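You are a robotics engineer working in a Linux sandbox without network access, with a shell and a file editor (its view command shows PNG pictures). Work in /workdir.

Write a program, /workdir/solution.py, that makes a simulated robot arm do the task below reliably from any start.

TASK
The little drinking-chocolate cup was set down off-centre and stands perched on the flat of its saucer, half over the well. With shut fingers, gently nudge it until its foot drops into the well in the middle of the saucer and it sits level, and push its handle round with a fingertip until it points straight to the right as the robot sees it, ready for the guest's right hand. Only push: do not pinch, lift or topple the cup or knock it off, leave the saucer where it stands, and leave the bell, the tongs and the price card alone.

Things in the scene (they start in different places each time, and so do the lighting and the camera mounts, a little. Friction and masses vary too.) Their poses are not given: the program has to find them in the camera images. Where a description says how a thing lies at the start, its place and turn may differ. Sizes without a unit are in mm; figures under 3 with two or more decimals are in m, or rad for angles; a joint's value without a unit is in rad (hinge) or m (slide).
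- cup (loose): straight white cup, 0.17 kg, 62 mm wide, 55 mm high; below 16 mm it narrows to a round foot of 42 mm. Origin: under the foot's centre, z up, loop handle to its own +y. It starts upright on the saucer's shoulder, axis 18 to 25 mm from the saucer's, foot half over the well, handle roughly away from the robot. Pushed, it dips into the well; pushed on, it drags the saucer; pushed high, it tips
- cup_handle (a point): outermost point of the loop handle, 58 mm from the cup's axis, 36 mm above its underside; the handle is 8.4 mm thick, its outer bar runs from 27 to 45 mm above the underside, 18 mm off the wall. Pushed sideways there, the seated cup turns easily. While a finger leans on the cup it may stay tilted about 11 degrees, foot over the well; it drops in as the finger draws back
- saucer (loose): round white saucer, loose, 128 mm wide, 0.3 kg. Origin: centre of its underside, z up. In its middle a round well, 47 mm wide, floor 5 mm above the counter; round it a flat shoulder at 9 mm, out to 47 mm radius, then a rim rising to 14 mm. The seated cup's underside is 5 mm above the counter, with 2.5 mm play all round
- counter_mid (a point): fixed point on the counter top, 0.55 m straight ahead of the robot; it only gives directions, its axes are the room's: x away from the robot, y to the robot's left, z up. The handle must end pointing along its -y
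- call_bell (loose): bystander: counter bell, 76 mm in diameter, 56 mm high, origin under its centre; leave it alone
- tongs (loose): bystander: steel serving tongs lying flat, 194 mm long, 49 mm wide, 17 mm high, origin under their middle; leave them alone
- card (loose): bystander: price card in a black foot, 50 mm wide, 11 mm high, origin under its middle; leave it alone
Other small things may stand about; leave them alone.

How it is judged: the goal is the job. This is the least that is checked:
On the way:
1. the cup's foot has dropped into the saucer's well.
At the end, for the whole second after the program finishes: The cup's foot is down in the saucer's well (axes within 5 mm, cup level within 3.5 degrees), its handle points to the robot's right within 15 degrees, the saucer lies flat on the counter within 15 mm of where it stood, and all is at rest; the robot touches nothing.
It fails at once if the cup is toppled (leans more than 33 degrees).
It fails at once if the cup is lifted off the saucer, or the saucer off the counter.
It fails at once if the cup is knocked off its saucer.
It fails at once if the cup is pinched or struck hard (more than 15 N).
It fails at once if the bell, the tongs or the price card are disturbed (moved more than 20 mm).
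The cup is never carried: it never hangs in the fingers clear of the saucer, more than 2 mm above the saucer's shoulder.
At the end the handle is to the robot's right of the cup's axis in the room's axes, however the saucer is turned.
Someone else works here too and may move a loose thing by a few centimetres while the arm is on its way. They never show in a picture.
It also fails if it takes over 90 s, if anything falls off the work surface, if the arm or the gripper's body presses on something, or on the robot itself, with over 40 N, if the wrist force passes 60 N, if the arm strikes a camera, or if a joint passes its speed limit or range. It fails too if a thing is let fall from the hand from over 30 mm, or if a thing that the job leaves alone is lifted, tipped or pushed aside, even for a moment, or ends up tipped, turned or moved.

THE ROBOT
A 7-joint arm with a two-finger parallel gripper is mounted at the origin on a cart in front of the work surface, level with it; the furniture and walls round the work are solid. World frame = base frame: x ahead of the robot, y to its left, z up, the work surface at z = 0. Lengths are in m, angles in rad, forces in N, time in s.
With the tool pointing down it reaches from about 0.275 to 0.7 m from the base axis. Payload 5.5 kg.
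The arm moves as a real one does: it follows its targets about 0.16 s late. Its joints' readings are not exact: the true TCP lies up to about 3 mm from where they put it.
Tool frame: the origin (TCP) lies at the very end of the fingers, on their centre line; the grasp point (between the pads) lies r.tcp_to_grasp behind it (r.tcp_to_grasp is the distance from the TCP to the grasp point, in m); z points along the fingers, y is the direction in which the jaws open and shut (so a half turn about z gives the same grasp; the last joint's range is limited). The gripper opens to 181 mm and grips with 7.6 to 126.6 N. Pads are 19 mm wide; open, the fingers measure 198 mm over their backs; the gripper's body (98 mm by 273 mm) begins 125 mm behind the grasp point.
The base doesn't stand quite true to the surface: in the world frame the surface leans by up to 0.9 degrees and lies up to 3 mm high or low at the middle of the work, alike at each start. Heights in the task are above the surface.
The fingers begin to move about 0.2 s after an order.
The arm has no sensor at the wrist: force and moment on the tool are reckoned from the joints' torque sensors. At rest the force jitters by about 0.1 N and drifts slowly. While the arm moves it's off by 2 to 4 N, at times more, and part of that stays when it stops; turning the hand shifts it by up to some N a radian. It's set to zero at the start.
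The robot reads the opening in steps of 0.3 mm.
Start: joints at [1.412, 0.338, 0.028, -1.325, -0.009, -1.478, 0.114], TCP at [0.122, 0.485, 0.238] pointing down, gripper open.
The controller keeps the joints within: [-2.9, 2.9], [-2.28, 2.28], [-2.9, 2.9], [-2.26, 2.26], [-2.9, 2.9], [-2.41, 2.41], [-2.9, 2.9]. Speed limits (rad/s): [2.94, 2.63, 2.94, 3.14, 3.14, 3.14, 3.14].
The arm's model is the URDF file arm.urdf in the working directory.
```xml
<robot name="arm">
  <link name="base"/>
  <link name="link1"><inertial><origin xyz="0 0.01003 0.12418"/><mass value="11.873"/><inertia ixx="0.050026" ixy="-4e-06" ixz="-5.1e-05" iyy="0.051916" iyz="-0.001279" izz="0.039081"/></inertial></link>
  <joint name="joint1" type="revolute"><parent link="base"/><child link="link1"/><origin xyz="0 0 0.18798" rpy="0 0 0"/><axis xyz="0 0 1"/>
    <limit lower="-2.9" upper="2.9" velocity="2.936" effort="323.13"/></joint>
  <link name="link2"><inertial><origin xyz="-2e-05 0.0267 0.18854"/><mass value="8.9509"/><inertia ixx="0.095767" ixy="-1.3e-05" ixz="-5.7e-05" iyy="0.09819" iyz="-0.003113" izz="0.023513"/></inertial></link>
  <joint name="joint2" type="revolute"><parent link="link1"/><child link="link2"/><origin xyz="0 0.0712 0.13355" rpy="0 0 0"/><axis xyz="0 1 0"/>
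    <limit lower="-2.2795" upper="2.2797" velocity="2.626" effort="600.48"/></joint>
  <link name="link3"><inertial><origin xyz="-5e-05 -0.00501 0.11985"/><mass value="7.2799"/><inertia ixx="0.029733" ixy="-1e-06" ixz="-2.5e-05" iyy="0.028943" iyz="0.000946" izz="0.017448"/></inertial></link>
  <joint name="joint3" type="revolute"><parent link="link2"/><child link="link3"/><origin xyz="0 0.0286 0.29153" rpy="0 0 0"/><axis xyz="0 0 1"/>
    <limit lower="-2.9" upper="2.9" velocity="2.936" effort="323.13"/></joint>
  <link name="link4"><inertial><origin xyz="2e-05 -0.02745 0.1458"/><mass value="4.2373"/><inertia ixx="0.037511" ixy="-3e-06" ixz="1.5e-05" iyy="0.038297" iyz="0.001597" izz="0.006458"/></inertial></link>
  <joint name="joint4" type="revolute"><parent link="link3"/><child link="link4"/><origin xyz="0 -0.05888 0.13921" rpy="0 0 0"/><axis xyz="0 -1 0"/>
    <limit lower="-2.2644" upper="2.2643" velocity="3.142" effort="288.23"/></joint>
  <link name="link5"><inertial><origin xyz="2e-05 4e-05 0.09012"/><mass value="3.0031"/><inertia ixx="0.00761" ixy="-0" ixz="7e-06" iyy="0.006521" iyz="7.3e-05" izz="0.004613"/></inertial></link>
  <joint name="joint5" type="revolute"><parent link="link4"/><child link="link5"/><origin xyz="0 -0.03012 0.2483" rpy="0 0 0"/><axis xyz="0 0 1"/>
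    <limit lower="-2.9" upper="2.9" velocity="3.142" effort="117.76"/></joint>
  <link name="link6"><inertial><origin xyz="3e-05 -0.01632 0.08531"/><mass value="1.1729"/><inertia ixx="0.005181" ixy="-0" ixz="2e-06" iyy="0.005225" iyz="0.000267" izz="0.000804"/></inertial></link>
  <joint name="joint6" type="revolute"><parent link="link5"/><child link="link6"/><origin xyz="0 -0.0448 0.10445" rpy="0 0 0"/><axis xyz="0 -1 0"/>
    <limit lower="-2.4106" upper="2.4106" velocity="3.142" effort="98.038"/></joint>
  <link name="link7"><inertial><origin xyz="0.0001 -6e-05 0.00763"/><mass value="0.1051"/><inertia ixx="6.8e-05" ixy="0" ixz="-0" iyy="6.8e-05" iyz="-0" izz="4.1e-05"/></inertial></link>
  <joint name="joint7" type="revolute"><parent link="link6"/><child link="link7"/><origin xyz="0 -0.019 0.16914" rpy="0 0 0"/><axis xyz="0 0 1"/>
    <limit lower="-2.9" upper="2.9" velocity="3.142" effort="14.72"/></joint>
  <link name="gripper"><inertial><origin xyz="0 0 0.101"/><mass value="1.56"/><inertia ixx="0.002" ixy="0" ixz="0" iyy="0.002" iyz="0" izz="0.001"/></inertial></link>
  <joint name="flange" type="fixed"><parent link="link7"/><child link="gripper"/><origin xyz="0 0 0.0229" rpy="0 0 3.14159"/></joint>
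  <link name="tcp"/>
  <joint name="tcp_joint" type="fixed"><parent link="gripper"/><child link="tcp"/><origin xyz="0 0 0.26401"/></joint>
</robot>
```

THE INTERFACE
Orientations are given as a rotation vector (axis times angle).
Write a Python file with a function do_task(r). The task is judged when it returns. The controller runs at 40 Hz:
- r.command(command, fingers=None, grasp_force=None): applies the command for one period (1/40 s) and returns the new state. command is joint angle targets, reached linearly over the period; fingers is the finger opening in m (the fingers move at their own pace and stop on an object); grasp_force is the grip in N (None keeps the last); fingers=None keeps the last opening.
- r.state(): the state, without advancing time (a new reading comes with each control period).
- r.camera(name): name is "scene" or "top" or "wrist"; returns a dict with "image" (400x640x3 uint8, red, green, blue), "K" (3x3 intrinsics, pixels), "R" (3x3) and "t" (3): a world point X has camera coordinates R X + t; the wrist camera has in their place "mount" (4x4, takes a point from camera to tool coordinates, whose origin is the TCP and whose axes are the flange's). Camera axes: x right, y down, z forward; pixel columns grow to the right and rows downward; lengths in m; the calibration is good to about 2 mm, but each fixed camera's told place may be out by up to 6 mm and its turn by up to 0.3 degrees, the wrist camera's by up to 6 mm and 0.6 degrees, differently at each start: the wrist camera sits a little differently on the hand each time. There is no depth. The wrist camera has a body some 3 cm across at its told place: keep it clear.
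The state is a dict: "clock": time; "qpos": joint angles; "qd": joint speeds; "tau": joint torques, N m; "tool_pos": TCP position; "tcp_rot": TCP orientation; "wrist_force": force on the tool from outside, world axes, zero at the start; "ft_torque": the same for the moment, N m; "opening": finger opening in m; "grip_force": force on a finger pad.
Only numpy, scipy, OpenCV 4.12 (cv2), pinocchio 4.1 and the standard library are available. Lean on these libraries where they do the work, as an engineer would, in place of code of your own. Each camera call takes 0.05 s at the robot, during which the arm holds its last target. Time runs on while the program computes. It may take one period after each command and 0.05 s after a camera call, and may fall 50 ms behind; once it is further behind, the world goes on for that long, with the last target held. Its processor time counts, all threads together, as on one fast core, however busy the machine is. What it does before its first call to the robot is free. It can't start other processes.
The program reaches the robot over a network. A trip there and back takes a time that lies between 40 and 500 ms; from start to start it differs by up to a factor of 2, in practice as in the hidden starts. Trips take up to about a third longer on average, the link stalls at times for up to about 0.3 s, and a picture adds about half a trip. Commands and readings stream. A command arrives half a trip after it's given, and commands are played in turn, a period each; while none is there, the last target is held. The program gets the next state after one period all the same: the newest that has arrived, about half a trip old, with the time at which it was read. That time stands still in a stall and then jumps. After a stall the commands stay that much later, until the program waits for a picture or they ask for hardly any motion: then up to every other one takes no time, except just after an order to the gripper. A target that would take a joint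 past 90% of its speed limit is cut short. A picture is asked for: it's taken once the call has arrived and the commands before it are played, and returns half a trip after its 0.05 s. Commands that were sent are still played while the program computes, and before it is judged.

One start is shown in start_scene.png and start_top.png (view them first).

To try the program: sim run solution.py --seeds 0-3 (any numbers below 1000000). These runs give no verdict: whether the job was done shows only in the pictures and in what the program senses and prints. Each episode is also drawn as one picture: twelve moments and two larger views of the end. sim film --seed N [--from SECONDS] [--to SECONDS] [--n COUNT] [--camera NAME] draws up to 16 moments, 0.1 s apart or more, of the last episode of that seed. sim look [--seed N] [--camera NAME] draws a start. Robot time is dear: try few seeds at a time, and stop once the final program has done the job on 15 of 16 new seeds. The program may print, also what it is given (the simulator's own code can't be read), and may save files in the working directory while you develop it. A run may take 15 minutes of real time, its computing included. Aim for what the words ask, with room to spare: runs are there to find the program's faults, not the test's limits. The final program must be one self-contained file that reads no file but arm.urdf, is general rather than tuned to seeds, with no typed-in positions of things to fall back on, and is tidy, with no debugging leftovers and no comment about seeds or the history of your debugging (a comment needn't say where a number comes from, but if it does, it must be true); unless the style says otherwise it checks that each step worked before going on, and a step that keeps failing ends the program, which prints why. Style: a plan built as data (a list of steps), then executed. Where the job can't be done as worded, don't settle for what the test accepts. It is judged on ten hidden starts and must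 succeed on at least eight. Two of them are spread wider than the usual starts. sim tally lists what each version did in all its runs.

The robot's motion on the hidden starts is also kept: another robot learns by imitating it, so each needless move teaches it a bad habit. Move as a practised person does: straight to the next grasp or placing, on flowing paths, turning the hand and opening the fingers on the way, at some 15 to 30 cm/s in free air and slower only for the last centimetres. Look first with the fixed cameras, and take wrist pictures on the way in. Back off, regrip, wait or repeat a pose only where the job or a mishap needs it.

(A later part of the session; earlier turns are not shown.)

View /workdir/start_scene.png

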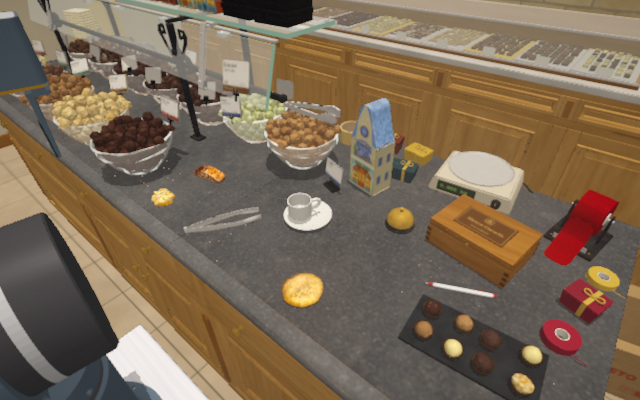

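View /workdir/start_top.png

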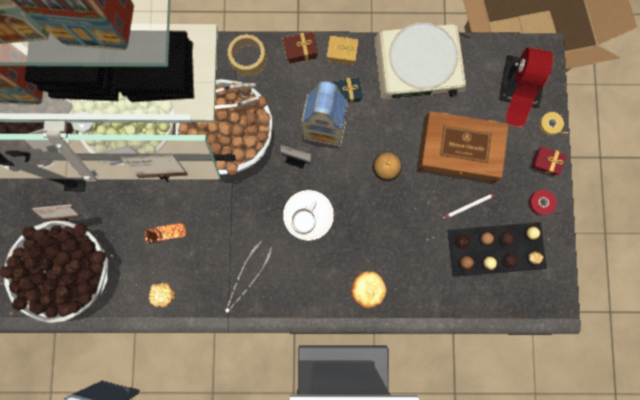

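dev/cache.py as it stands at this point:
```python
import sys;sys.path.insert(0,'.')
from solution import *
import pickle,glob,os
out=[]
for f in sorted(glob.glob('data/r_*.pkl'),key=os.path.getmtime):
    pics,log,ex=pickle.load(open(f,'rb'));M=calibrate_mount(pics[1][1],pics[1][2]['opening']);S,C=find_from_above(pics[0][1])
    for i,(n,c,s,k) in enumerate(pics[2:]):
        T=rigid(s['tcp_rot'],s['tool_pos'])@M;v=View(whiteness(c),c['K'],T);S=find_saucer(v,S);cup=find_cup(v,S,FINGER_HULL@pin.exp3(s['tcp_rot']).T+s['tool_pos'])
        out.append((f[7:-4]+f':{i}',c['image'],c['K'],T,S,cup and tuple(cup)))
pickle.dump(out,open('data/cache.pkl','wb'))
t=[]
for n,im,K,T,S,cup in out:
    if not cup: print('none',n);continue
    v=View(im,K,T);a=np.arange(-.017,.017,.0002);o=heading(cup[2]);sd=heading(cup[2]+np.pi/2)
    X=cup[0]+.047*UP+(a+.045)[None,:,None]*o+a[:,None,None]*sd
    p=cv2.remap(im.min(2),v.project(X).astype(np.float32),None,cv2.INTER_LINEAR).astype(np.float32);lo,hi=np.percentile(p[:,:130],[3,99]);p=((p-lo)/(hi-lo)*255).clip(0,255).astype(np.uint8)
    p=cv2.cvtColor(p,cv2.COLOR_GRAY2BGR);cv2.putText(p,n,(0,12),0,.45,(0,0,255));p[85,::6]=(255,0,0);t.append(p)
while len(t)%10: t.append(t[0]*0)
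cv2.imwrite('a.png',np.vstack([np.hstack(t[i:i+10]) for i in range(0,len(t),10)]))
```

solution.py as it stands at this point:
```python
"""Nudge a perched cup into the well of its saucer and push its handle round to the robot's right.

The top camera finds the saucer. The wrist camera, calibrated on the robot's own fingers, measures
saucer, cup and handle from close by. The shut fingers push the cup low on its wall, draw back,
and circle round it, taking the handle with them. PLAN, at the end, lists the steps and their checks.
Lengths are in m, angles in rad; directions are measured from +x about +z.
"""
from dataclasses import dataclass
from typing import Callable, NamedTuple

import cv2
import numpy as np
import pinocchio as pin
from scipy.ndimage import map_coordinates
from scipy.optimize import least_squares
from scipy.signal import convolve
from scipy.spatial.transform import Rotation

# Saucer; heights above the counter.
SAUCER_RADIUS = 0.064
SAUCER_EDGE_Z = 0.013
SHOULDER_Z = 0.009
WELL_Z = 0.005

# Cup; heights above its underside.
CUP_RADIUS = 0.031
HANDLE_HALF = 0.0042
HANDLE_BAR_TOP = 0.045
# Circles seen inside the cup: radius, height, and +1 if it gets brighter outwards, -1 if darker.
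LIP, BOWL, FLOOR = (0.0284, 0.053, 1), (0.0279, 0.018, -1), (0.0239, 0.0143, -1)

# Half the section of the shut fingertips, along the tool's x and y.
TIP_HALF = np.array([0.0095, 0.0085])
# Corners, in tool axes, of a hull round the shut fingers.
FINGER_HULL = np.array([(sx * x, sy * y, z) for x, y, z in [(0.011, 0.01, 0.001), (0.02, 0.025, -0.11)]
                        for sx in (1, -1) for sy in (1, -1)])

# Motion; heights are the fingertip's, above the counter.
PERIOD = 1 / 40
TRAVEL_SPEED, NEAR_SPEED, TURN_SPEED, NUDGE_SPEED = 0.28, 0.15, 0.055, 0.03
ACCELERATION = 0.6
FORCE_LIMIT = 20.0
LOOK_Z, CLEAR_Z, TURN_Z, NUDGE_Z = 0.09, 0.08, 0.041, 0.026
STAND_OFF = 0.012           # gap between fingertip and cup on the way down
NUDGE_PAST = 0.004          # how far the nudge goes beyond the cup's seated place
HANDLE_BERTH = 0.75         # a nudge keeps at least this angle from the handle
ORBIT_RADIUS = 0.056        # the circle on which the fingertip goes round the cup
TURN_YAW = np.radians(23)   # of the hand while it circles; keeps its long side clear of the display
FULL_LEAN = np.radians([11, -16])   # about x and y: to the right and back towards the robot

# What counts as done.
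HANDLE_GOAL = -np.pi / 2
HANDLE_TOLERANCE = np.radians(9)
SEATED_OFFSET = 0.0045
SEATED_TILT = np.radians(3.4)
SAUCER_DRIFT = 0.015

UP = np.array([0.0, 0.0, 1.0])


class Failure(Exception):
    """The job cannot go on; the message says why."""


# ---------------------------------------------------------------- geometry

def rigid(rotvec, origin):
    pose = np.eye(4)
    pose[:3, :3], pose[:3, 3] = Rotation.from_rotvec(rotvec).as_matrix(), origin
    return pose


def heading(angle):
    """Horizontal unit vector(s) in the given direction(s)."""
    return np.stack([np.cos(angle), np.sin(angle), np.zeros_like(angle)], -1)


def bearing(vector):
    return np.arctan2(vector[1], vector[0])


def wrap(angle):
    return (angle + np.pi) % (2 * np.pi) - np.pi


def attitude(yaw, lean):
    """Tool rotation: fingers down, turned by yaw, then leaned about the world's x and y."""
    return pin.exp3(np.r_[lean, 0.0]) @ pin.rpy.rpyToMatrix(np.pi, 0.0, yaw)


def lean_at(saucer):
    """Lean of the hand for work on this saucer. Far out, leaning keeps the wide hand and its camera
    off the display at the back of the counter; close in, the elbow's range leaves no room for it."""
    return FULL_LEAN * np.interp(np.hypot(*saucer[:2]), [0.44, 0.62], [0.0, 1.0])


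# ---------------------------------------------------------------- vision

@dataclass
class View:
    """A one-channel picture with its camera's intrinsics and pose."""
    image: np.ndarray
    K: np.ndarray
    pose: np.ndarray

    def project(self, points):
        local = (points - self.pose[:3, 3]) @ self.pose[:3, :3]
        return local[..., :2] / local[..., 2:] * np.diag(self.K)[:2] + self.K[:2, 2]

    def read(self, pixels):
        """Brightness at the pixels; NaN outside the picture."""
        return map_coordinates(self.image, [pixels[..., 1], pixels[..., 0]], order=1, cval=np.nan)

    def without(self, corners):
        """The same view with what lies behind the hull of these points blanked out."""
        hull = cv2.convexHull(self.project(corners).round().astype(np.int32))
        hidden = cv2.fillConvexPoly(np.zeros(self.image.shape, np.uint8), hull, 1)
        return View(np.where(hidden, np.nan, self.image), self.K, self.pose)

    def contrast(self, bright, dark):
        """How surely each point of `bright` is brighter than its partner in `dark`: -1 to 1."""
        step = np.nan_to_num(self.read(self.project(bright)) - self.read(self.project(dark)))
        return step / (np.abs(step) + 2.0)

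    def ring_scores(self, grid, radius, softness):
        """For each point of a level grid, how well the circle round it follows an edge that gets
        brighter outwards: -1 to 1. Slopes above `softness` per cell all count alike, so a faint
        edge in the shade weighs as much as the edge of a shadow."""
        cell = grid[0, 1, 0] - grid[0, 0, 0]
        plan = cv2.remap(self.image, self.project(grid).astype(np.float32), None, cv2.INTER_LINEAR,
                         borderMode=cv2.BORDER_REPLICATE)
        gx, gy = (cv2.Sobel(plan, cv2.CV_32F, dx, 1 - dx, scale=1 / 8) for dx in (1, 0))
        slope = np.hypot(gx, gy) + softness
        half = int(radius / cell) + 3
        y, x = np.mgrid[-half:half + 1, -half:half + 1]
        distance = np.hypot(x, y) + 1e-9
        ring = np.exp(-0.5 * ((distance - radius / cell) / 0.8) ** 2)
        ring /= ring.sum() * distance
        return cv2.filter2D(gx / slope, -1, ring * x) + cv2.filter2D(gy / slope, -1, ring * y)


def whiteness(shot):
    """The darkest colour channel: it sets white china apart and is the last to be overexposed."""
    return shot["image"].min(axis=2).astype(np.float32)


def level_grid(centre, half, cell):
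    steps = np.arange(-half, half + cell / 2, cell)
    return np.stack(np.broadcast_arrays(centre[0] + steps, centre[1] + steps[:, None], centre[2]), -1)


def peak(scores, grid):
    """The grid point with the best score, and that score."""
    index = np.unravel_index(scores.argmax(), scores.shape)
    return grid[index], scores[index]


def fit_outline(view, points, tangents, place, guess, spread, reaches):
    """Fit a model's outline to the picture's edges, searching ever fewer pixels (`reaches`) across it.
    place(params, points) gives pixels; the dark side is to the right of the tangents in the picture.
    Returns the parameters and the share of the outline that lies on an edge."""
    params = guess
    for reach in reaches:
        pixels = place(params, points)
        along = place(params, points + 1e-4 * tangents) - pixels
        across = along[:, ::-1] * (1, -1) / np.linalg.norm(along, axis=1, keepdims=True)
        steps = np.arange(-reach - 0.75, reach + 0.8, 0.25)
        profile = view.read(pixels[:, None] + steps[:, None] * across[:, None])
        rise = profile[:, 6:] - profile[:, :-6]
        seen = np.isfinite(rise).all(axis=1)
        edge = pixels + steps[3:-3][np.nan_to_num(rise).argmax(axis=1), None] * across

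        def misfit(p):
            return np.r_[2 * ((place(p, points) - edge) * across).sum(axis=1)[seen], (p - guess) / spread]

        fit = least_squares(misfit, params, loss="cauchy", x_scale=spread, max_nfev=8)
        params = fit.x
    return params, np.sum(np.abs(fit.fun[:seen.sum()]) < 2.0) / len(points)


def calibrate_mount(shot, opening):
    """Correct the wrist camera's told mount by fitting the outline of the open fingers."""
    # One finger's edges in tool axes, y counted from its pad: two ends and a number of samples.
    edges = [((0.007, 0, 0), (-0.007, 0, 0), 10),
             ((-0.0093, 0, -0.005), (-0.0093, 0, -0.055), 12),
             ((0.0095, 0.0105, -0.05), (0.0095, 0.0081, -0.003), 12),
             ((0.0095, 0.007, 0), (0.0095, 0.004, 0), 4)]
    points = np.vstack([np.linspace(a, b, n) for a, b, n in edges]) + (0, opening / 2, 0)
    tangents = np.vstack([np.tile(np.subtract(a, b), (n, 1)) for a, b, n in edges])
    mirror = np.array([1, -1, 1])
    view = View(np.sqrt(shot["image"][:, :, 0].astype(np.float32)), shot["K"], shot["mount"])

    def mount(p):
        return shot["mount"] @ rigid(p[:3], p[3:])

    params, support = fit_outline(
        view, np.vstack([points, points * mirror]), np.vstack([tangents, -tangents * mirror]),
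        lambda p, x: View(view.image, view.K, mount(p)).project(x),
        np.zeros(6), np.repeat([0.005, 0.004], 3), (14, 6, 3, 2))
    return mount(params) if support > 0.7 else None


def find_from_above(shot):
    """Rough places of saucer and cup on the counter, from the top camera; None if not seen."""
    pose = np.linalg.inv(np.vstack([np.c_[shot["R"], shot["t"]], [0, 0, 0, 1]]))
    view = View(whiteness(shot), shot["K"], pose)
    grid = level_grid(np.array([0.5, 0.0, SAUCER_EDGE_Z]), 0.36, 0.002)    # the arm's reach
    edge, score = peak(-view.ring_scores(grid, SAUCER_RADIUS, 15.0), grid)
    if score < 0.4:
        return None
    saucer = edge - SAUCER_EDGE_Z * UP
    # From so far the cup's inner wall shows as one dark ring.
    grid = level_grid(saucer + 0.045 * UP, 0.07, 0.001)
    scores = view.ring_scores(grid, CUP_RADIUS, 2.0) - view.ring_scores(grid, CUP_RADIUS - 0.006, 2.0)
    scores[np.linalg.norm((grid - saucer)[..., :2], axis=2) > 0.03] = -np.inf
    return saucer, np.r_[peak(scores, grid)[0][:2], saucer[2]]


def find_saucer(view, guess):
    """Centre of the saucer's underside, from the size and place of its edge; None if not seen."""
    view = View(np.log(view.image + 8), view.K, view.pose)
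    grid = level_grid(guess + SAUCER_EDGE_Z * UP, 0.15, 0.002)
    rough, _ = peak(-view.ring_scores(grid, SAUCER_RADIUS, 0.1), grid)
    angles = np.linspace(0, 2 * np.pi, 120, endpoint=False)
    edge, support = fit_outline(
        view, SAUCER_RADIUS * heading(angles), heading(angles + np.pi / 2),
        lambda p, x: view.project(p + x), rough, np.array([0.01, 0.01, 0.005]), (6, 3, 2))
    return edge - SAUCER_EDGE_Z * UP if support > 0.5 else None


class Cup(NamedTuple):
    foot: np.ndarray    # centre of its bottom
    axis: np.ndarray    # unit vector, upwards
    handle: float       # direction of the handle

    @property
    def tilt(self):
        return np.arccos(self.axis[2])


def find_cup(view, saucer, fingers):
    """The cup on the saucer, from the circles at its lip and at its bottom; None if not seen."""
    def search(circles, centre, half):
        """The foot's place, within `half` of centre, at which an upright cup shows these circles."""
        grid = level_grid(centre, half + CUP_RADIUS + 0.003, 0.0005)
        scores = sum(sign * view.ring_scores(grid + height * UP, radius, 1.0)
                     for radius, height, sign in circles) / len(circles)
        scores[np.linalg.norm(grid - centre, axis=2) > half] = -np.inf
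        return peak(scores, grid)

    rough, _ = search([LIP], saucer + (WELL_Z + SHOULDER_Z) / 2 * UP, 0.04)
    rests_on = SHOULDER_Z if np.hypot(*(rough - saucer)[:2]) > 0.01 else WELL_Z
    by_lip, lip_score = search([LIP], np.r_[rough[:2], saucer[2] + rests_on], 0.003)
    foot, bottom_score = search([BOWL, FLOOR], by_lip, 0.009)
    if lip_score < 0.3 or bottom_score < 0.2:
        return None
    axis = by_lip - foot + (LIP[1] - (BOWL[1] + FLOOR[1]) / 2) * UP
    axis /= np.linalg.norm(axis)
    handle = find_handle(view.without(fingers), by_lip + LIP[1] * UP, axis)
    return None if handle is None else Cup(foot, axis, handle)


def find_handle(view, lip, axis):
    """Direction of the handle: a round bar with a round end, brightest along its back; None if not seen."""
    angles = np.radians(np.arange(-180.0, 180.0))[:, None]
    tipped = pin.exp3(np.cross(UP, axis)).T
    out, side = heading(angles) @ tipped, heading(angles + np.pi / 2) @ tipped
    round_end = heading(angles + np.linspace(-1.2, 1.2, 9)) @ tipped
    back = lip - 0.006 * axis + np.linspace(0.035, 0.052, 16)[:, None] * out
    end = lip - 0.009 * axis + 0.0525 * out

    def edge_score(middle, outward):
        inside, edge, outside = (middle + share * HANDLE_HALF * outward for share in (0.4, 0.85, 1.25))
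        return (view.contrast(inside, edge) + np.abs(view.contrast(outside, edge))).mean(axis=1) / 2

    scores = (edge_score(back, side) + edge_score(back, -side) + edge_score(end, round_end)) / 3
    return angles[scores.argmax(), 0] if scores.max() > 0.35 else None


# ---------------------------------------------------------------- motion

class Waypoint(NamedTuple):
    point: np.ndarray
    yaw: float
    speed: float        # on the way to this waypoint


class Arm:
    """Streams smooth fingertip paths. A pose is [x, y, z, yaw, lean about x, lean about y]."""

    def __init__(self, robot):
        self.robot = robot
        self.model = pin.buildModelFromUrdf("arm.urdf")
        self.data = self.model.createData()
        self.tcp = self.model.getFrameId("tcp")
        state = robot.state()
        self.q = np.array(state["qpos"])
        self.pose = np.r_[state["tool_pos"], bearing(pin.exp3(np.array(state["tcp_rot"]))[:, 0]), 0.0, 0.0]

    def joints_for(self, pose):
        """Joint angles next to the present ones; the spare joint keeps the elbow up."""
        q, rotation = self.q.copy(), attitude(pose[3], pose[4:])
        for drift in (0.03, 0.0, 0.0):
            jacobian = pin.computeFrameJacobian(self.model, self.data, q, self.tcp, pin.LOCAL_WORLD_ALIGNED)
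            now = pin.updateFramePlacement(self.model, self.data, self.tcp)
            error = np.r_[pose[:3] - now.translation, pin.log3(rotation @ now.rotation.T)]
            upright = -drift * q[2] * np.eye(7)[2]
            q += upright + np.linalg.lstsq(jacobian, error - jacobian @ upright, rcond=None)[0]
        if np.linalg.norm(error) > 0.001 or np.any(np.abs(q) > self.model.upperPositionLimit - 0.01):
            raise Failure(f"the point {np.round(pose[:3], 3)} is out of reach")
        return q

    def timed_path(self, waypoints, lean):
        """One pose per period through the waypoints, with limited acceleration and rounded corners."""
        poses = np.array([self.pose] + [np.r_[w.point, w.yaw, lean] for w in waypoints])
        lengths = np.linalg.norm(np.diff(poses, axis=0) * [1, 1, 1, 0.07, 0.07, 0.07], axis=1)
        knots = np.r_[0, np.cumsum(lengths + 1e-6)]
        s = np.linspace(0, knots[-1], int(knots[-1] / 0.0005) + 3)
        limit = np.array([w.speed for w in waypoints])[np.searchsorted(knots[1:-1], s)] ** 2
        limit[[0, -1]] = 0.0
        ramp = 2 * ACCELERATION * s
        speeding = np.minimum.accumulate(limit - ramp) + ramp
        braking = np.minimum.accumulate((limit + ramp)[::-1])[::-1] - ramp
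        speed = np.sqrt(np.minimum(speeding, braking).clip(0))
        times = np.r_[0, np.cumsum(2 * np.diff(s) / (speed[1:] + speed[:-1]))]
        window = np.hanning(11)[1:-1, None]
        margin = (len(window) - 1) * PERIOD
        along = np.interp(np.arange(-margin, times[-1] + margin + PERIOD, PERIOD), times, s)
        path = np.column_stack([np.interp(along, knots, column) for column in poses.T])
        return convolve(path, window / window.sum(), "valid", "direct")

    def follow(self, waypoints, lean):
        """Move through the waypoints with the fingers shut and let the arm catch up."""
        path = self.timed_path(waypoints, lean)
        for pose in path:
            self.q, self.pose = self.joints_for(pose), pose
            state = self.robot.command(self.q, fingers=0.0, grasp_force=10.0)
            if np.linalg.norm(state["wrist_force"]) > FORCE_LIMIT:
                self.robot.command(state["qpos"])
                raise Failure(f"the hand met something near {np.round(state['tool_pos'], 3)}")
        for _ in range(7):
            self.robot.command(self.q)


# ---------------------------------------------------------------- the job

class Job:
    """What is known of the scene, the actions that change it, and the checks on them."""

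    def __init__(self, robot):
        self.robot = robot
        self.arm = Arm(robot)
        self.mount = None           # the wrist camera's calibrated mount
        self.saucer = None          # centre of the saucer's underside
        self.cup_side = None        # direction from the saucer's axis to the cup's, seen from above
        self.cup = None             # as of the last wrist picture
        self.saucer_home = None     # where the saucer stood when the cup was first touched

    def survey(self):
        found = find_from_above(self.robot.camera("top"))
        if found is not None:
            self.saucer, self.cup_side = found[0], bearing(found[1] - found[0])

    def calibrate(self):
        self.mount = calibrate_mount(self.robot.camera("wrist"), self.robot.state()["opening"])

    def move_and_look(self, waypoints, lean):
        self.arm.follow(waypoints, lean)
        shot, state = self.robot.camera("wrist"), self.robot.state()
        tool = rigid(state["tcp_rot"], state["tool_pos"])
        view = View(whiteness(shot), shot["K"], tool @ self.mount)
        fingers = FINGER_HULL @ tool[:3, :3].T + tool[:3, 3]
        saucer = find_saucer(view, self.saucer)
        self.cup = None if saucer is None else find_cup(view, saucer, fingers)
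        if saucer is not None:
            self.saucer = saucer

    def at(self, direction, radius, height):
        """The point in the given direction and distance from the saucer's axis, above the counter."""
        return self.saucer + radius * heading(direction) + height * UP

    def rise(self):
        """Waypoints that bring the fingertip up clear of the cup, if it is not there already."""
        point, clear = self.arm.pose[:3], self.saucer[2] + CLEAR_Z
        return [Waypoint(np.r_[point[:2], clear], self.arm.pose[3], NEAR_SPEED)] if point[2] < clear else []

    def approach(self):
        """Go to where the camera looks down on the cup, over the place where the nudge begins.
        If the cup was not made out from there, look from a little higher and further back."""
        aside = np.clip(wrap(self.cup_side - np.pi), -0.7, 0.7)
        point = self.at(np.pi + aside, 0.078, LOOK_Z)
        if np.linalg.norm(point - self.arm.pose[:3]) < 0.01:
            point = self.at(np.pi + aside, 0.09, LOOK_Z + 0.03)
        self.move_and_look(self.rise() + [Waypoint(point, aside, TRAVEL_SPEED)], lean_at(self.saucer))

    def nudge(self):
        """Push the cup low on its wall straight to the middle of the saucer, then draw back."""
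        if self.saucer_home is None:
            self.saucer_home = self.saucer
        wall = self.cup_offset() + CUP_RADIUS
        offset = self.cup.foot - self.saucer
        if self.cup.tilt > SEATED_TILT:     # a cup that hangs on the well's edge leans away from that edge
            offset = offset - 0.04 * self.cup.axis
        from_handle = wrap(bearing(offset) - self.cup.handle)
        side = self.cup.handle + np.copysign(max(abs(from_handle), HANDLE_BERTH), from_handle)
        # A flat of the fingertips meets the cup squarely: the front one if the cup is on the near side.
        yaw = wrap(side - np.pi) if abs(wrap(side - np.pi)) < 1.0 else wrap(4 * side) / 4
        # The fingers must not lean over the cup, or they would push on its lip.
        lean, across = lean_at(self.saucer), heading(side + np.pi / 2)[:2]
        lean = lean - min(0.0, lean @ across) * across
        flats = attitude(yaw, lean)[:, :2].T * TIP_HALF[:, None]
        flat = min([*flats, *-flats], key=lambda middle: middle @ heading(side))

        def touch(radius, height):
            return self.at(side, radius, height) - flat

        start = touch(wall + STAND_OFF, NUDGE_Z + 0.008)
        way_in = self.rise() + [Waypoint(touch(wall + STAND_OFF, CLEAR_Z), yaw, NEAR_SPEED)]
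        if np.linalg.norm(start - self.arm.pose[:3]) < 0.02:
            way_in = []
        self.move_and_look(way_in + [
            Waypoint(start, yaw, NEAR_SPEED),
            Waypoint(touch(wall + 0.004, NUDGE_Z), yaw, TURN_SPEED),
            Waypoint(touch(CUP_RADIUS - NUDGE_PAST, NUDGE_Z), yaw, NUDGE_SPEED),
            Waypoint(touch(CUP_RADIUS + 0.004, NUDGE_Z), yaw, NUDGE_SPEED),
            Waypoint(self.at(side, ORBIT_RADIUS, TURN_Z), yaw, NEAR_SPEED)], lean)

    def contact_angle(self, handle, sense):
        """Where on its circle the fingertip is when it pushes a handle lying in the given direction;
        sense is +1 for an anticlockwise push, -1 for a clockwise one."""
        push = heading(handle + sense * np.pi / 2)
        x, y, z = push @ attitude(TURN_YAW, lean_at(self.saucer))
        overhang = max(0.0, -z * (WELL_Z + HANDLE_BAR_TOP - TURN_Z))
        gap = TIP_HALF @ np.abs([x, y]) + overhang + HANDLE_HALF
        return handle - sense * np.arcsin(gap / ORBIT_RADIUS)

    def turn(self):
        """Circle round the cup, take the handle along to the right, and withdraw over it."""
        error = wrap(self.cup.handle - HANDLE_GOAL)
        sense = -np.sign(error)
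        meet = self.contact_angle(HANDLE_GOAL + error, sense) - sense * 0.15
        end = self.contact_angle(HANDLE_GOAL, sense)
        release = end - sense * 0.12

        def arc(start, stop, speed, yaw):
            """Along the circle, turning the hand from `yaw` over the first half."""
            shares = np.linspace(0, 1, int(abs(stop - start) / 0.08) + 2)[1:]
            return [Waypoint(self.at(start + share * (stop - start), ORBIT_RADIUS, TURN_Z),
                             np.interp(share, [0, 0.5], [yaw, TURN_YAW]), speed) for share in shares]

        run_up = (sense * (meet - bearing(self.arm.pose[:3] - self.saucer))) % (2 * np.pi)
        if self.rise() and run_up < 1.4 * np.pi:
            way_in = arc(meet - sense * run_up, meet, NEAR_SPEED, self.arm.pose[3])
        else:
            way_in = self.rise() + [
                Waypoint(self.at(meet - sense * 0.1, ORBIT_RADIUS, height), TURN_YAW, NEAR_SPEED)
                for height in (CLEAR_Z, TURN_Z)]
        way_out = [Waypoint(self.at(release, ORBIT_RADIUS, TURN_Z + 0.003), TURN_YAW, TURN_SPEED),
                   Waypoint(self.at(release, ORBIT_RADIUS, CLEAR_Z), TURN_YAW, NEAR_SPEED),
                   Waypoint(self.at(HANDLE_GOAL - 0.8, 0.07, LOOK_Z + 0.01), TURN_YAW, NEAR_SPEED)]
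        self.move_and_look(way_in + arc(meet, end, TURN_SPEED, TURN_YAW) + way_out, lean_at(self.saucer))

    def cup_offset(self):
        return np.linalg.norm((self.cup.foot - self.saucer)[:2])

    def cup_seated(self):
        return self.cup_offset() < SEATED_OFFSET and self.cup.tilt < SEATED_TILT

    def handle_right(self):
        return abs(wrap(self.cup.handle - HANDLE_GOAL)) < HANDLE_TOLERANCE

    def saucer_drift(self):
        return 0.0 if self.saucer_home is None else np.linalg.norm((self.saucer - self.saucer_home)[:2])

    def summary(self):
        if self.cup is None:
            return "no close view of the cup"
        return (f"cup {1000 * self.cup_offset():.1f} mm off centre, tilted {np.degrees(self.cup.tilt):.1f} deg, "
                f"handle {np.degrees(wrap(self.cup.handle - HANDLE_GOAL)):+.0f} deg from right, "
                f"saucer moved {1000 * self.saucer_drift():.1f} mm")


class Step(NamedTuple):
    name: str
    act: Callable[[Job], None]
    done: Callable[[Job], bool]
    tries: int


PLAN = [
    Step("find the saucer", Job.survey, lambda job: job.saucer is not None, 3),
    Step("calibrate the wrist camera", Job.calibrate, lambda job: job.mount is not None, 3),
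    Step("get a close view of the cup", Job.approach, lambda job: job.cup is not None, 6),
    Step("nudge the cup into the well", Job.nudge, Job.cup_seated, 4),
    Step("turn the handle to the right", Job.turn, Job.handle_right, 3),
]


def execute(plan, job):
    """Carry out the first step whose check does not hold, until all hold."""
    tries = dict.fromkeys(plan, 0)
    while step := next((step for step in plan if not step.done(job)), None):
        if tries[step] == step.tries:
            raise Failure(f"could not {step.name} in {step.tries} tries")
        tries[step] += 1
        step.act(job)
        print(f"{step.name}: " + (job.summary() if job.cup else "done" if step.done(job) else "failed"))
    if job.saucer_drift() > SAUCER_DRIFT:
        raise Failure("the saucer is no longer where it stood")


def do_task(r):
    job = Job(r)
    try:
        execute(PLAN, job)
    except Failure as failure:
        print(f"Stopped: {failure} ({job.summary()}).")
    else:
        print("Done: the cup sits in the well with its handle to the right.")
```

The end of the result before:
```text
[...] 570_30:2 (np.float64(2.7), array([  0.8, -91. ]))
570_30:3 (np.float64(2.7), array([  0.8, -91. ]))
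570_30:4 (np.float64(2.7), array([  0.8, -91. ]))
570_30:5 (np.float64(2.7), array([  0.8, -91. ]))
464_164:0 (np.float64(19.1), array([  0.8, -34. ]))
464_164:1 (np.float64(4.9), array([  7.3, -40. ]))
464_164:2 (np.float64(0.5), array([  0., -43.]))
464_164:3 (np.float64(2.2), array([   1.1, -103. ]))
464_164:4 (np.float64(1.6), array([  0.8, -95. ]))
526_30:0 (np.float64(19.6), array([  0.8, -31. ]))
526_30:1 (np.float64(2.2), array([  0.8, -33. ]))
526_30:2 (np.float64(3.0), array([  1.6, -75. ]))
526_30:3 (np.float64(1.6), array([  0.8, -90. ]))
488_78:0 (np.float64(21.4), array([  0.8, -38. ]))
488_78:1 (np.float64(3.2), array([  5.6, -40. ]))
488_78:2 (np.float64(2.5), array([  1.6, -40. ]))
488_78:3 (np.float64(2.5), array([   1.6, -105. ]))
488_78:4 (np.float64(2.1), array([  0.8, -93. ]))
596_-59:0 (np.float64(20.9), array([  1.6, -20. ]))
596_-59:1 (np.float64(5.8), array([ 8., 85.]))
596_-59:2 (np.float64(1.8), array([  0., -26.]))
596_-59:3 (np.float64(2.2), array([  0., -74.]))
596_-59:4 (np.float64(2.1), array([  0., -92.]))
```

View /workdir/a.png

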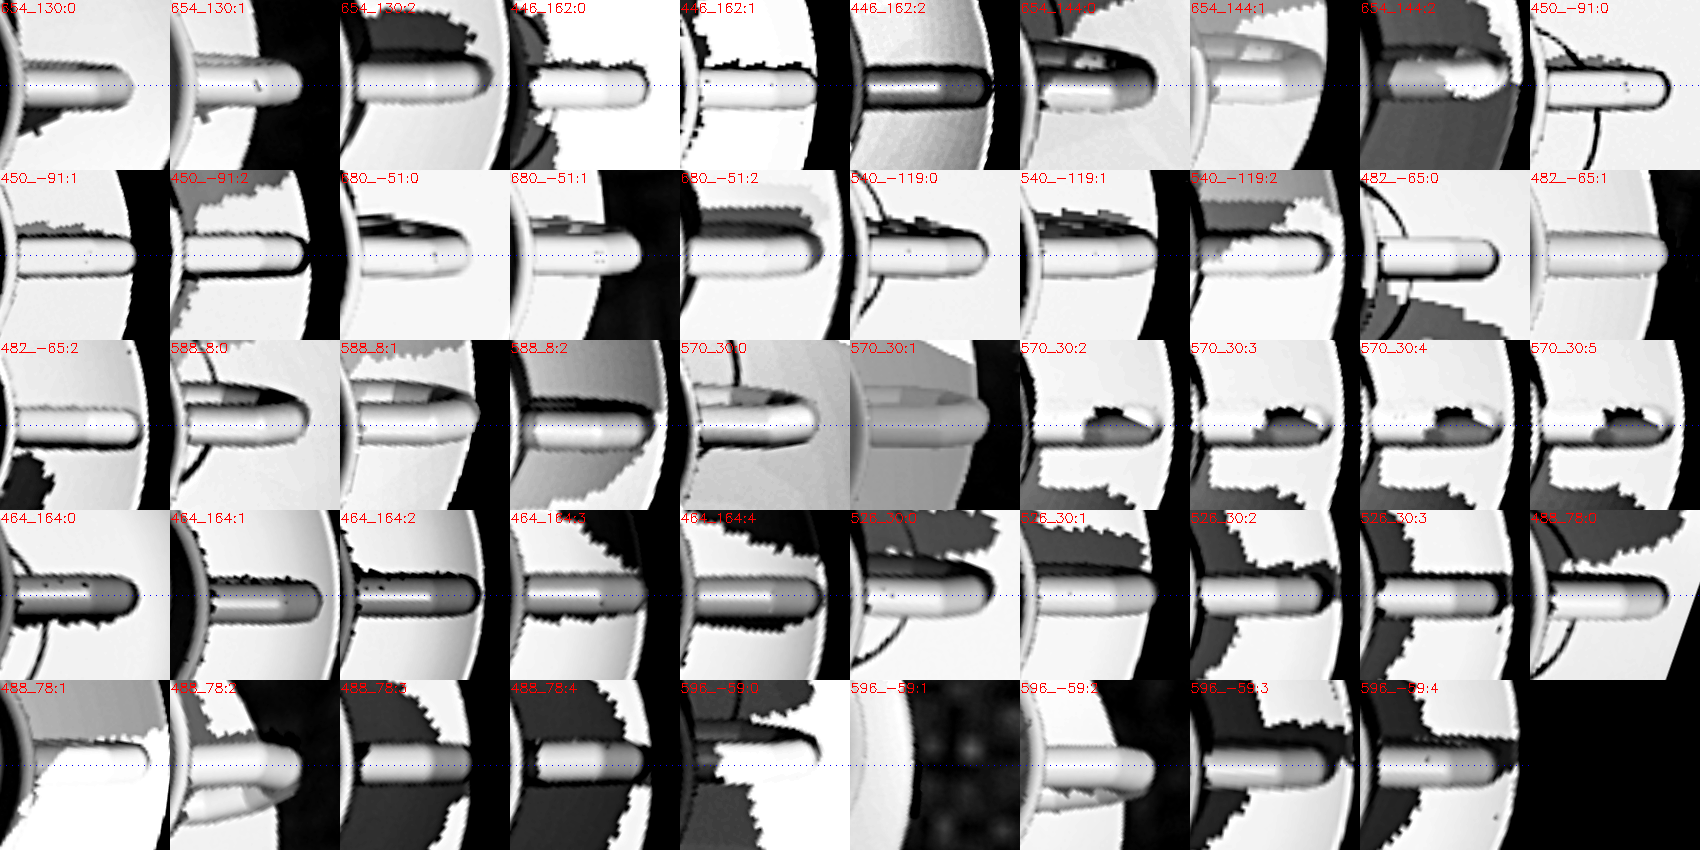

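```bash
cd /workdir; python - <<'E'
s=open('solution.py').read()
def rep(a,b,n=1):
    global s
    assert s.count(a)==n,a
    s=s.replace(a,b)
rep("def find_cup(view, saucer, fingers):","def find_cup(view, saucer, fingers, expected_handle):")
rep("by_lip + LIP[1] * UP, axis)","by_lip + LIP[1] * UP, axis, expected_handle)")
rep('''def find_handle(view, lip, axis):
    """Direction of the handle: a round bar with a round end, brightest along its back; None if not seen."""''',
'''def find_handle(view, lip, axis, expected):
    """Direction of the handle: a round bar with a round end, brightest along its back; None if not seen.
    Candidates far from the expected direction need the clearer picture."""''')
rep('''    return angles[scores.argmax(), 0] if scores.max() > 0.35 else None
''','''    best = np.argmax(scores + 0.15 * np.cos(angles[:, 0] - expected))
    return angles[best, 0] if scores[best] > 0.4 else None
''')
rep("def move_and_look(self, waypoints, lean):\n",'def move_and_look(self, waypoints, lean):\n        """Make the move, then measure saucer and cup with the wrist camera."""\n')
rep("find_cup(view, saucer, fingers)\n","find_cup(view, saucer, fingers, self.expected_handle)\n")
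rep('''            self.saucer = saucer

''','''            self.saucer = saucer
        if self.cup is not None:
            self.expected_handle = self.cup.handle

''')
rep('''        self.saucer_home = None ''','''        self.expected_handle = 0.0  # the handle starts out roughly away from the robot
        self.saucer_home = None ''')
rep('''        self.move_and_look(way_in + arc(''','''        self.expected_handle = HANDLE_GOAL
        self.move_and_look(way_in + arc(''')
open('solution.py','w').write(s)
E
sed -i "s/+s\['tool_pos'\])/+s['tool_pos'],0. if i<2 else -1.57)/" dev/cache.py; sed -i "s/+s\['tool_pos'\])/+s['tool_pos'],0. if len(row)<2 else -1.57)/" dev/show.py
sed "s/^    return angles\[best, 0\] if/    print(round(float(scores[best]),2), np.degrees(angles[best,0]).round(), round(float(scores[abs(wrap(angles[:,0]-angles[best,0]))>.15].max()),2),end=' | ')\n&/" solution.py > dev/soldbg.py; sed "s/from solution/sys.path.insert(0,'dev');from soldbg/" dev/cache.py > dev/cache2.py; python dev/cache2.py
```

```text
0.69 23.0 0.42 | 0.92 23.0 0.37 | 0.92 -92.0 0.4 | 0.94 14.0 0.39 | 0.94 15.0 0.43 | 0.92 -90.0 0.42 | 0.77 -25.0 0.46 | 0.87 -24.0 0.5 | 0.89 -89.0 0.4 | 0.96 16.0 0.4 | 0.95 10.0 0.53 | 0.96 -89.0 0.6 | 0.74 4.0 0.49 | 0.95 6.0 0.4 | 0.96 -89.0 0.36 | 0.93 -17.0 0.36 | 0.93 -13.0 0.47 | 0.94 -90.0 0.46 | 0.94 -12.0 0.48 | 0.96 -10.0 0.52 | 0.94 -90.0 0.45 | 0.92 -40.0 0.45 | 0.94 -40.0 0.5 | 0.92 -92.0 0.42 | 0.88 -19.0 0.4 | 0.92 -25.0 0.48 | 0.72 -91.0 0.42 | 0.74 -91.0 0.42 | 0.73 -91.0 0.42 | 0.73 -91.0 0.42 | 0.86 -34.0 0.45 | 0.97 -40.0 0.52 | 0.94 -43.0 0.47 | 0.96 -103.0 0.51 | 0.96 -95.0 0.58 | 0.94 -31.0 0.45 | 0.94 -33.0 0.52 | 0.95 -76.0 0.47 | 0.96 -90.0 0.43 | 0.95 -38.0 0.46 | 0.66 -40.0 0.36 | 0.94 -40.0 0.51 | 0.95 -105.0 0.5 | 0.96 -93.0 0.37 | 0.64 -20.0 0.51 | 0.48 -23.0 0.55 | 0.95 -26.0 0.4 | 0.92 -74.0 0.49 | 0.9 -92.0 0.41 |
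```

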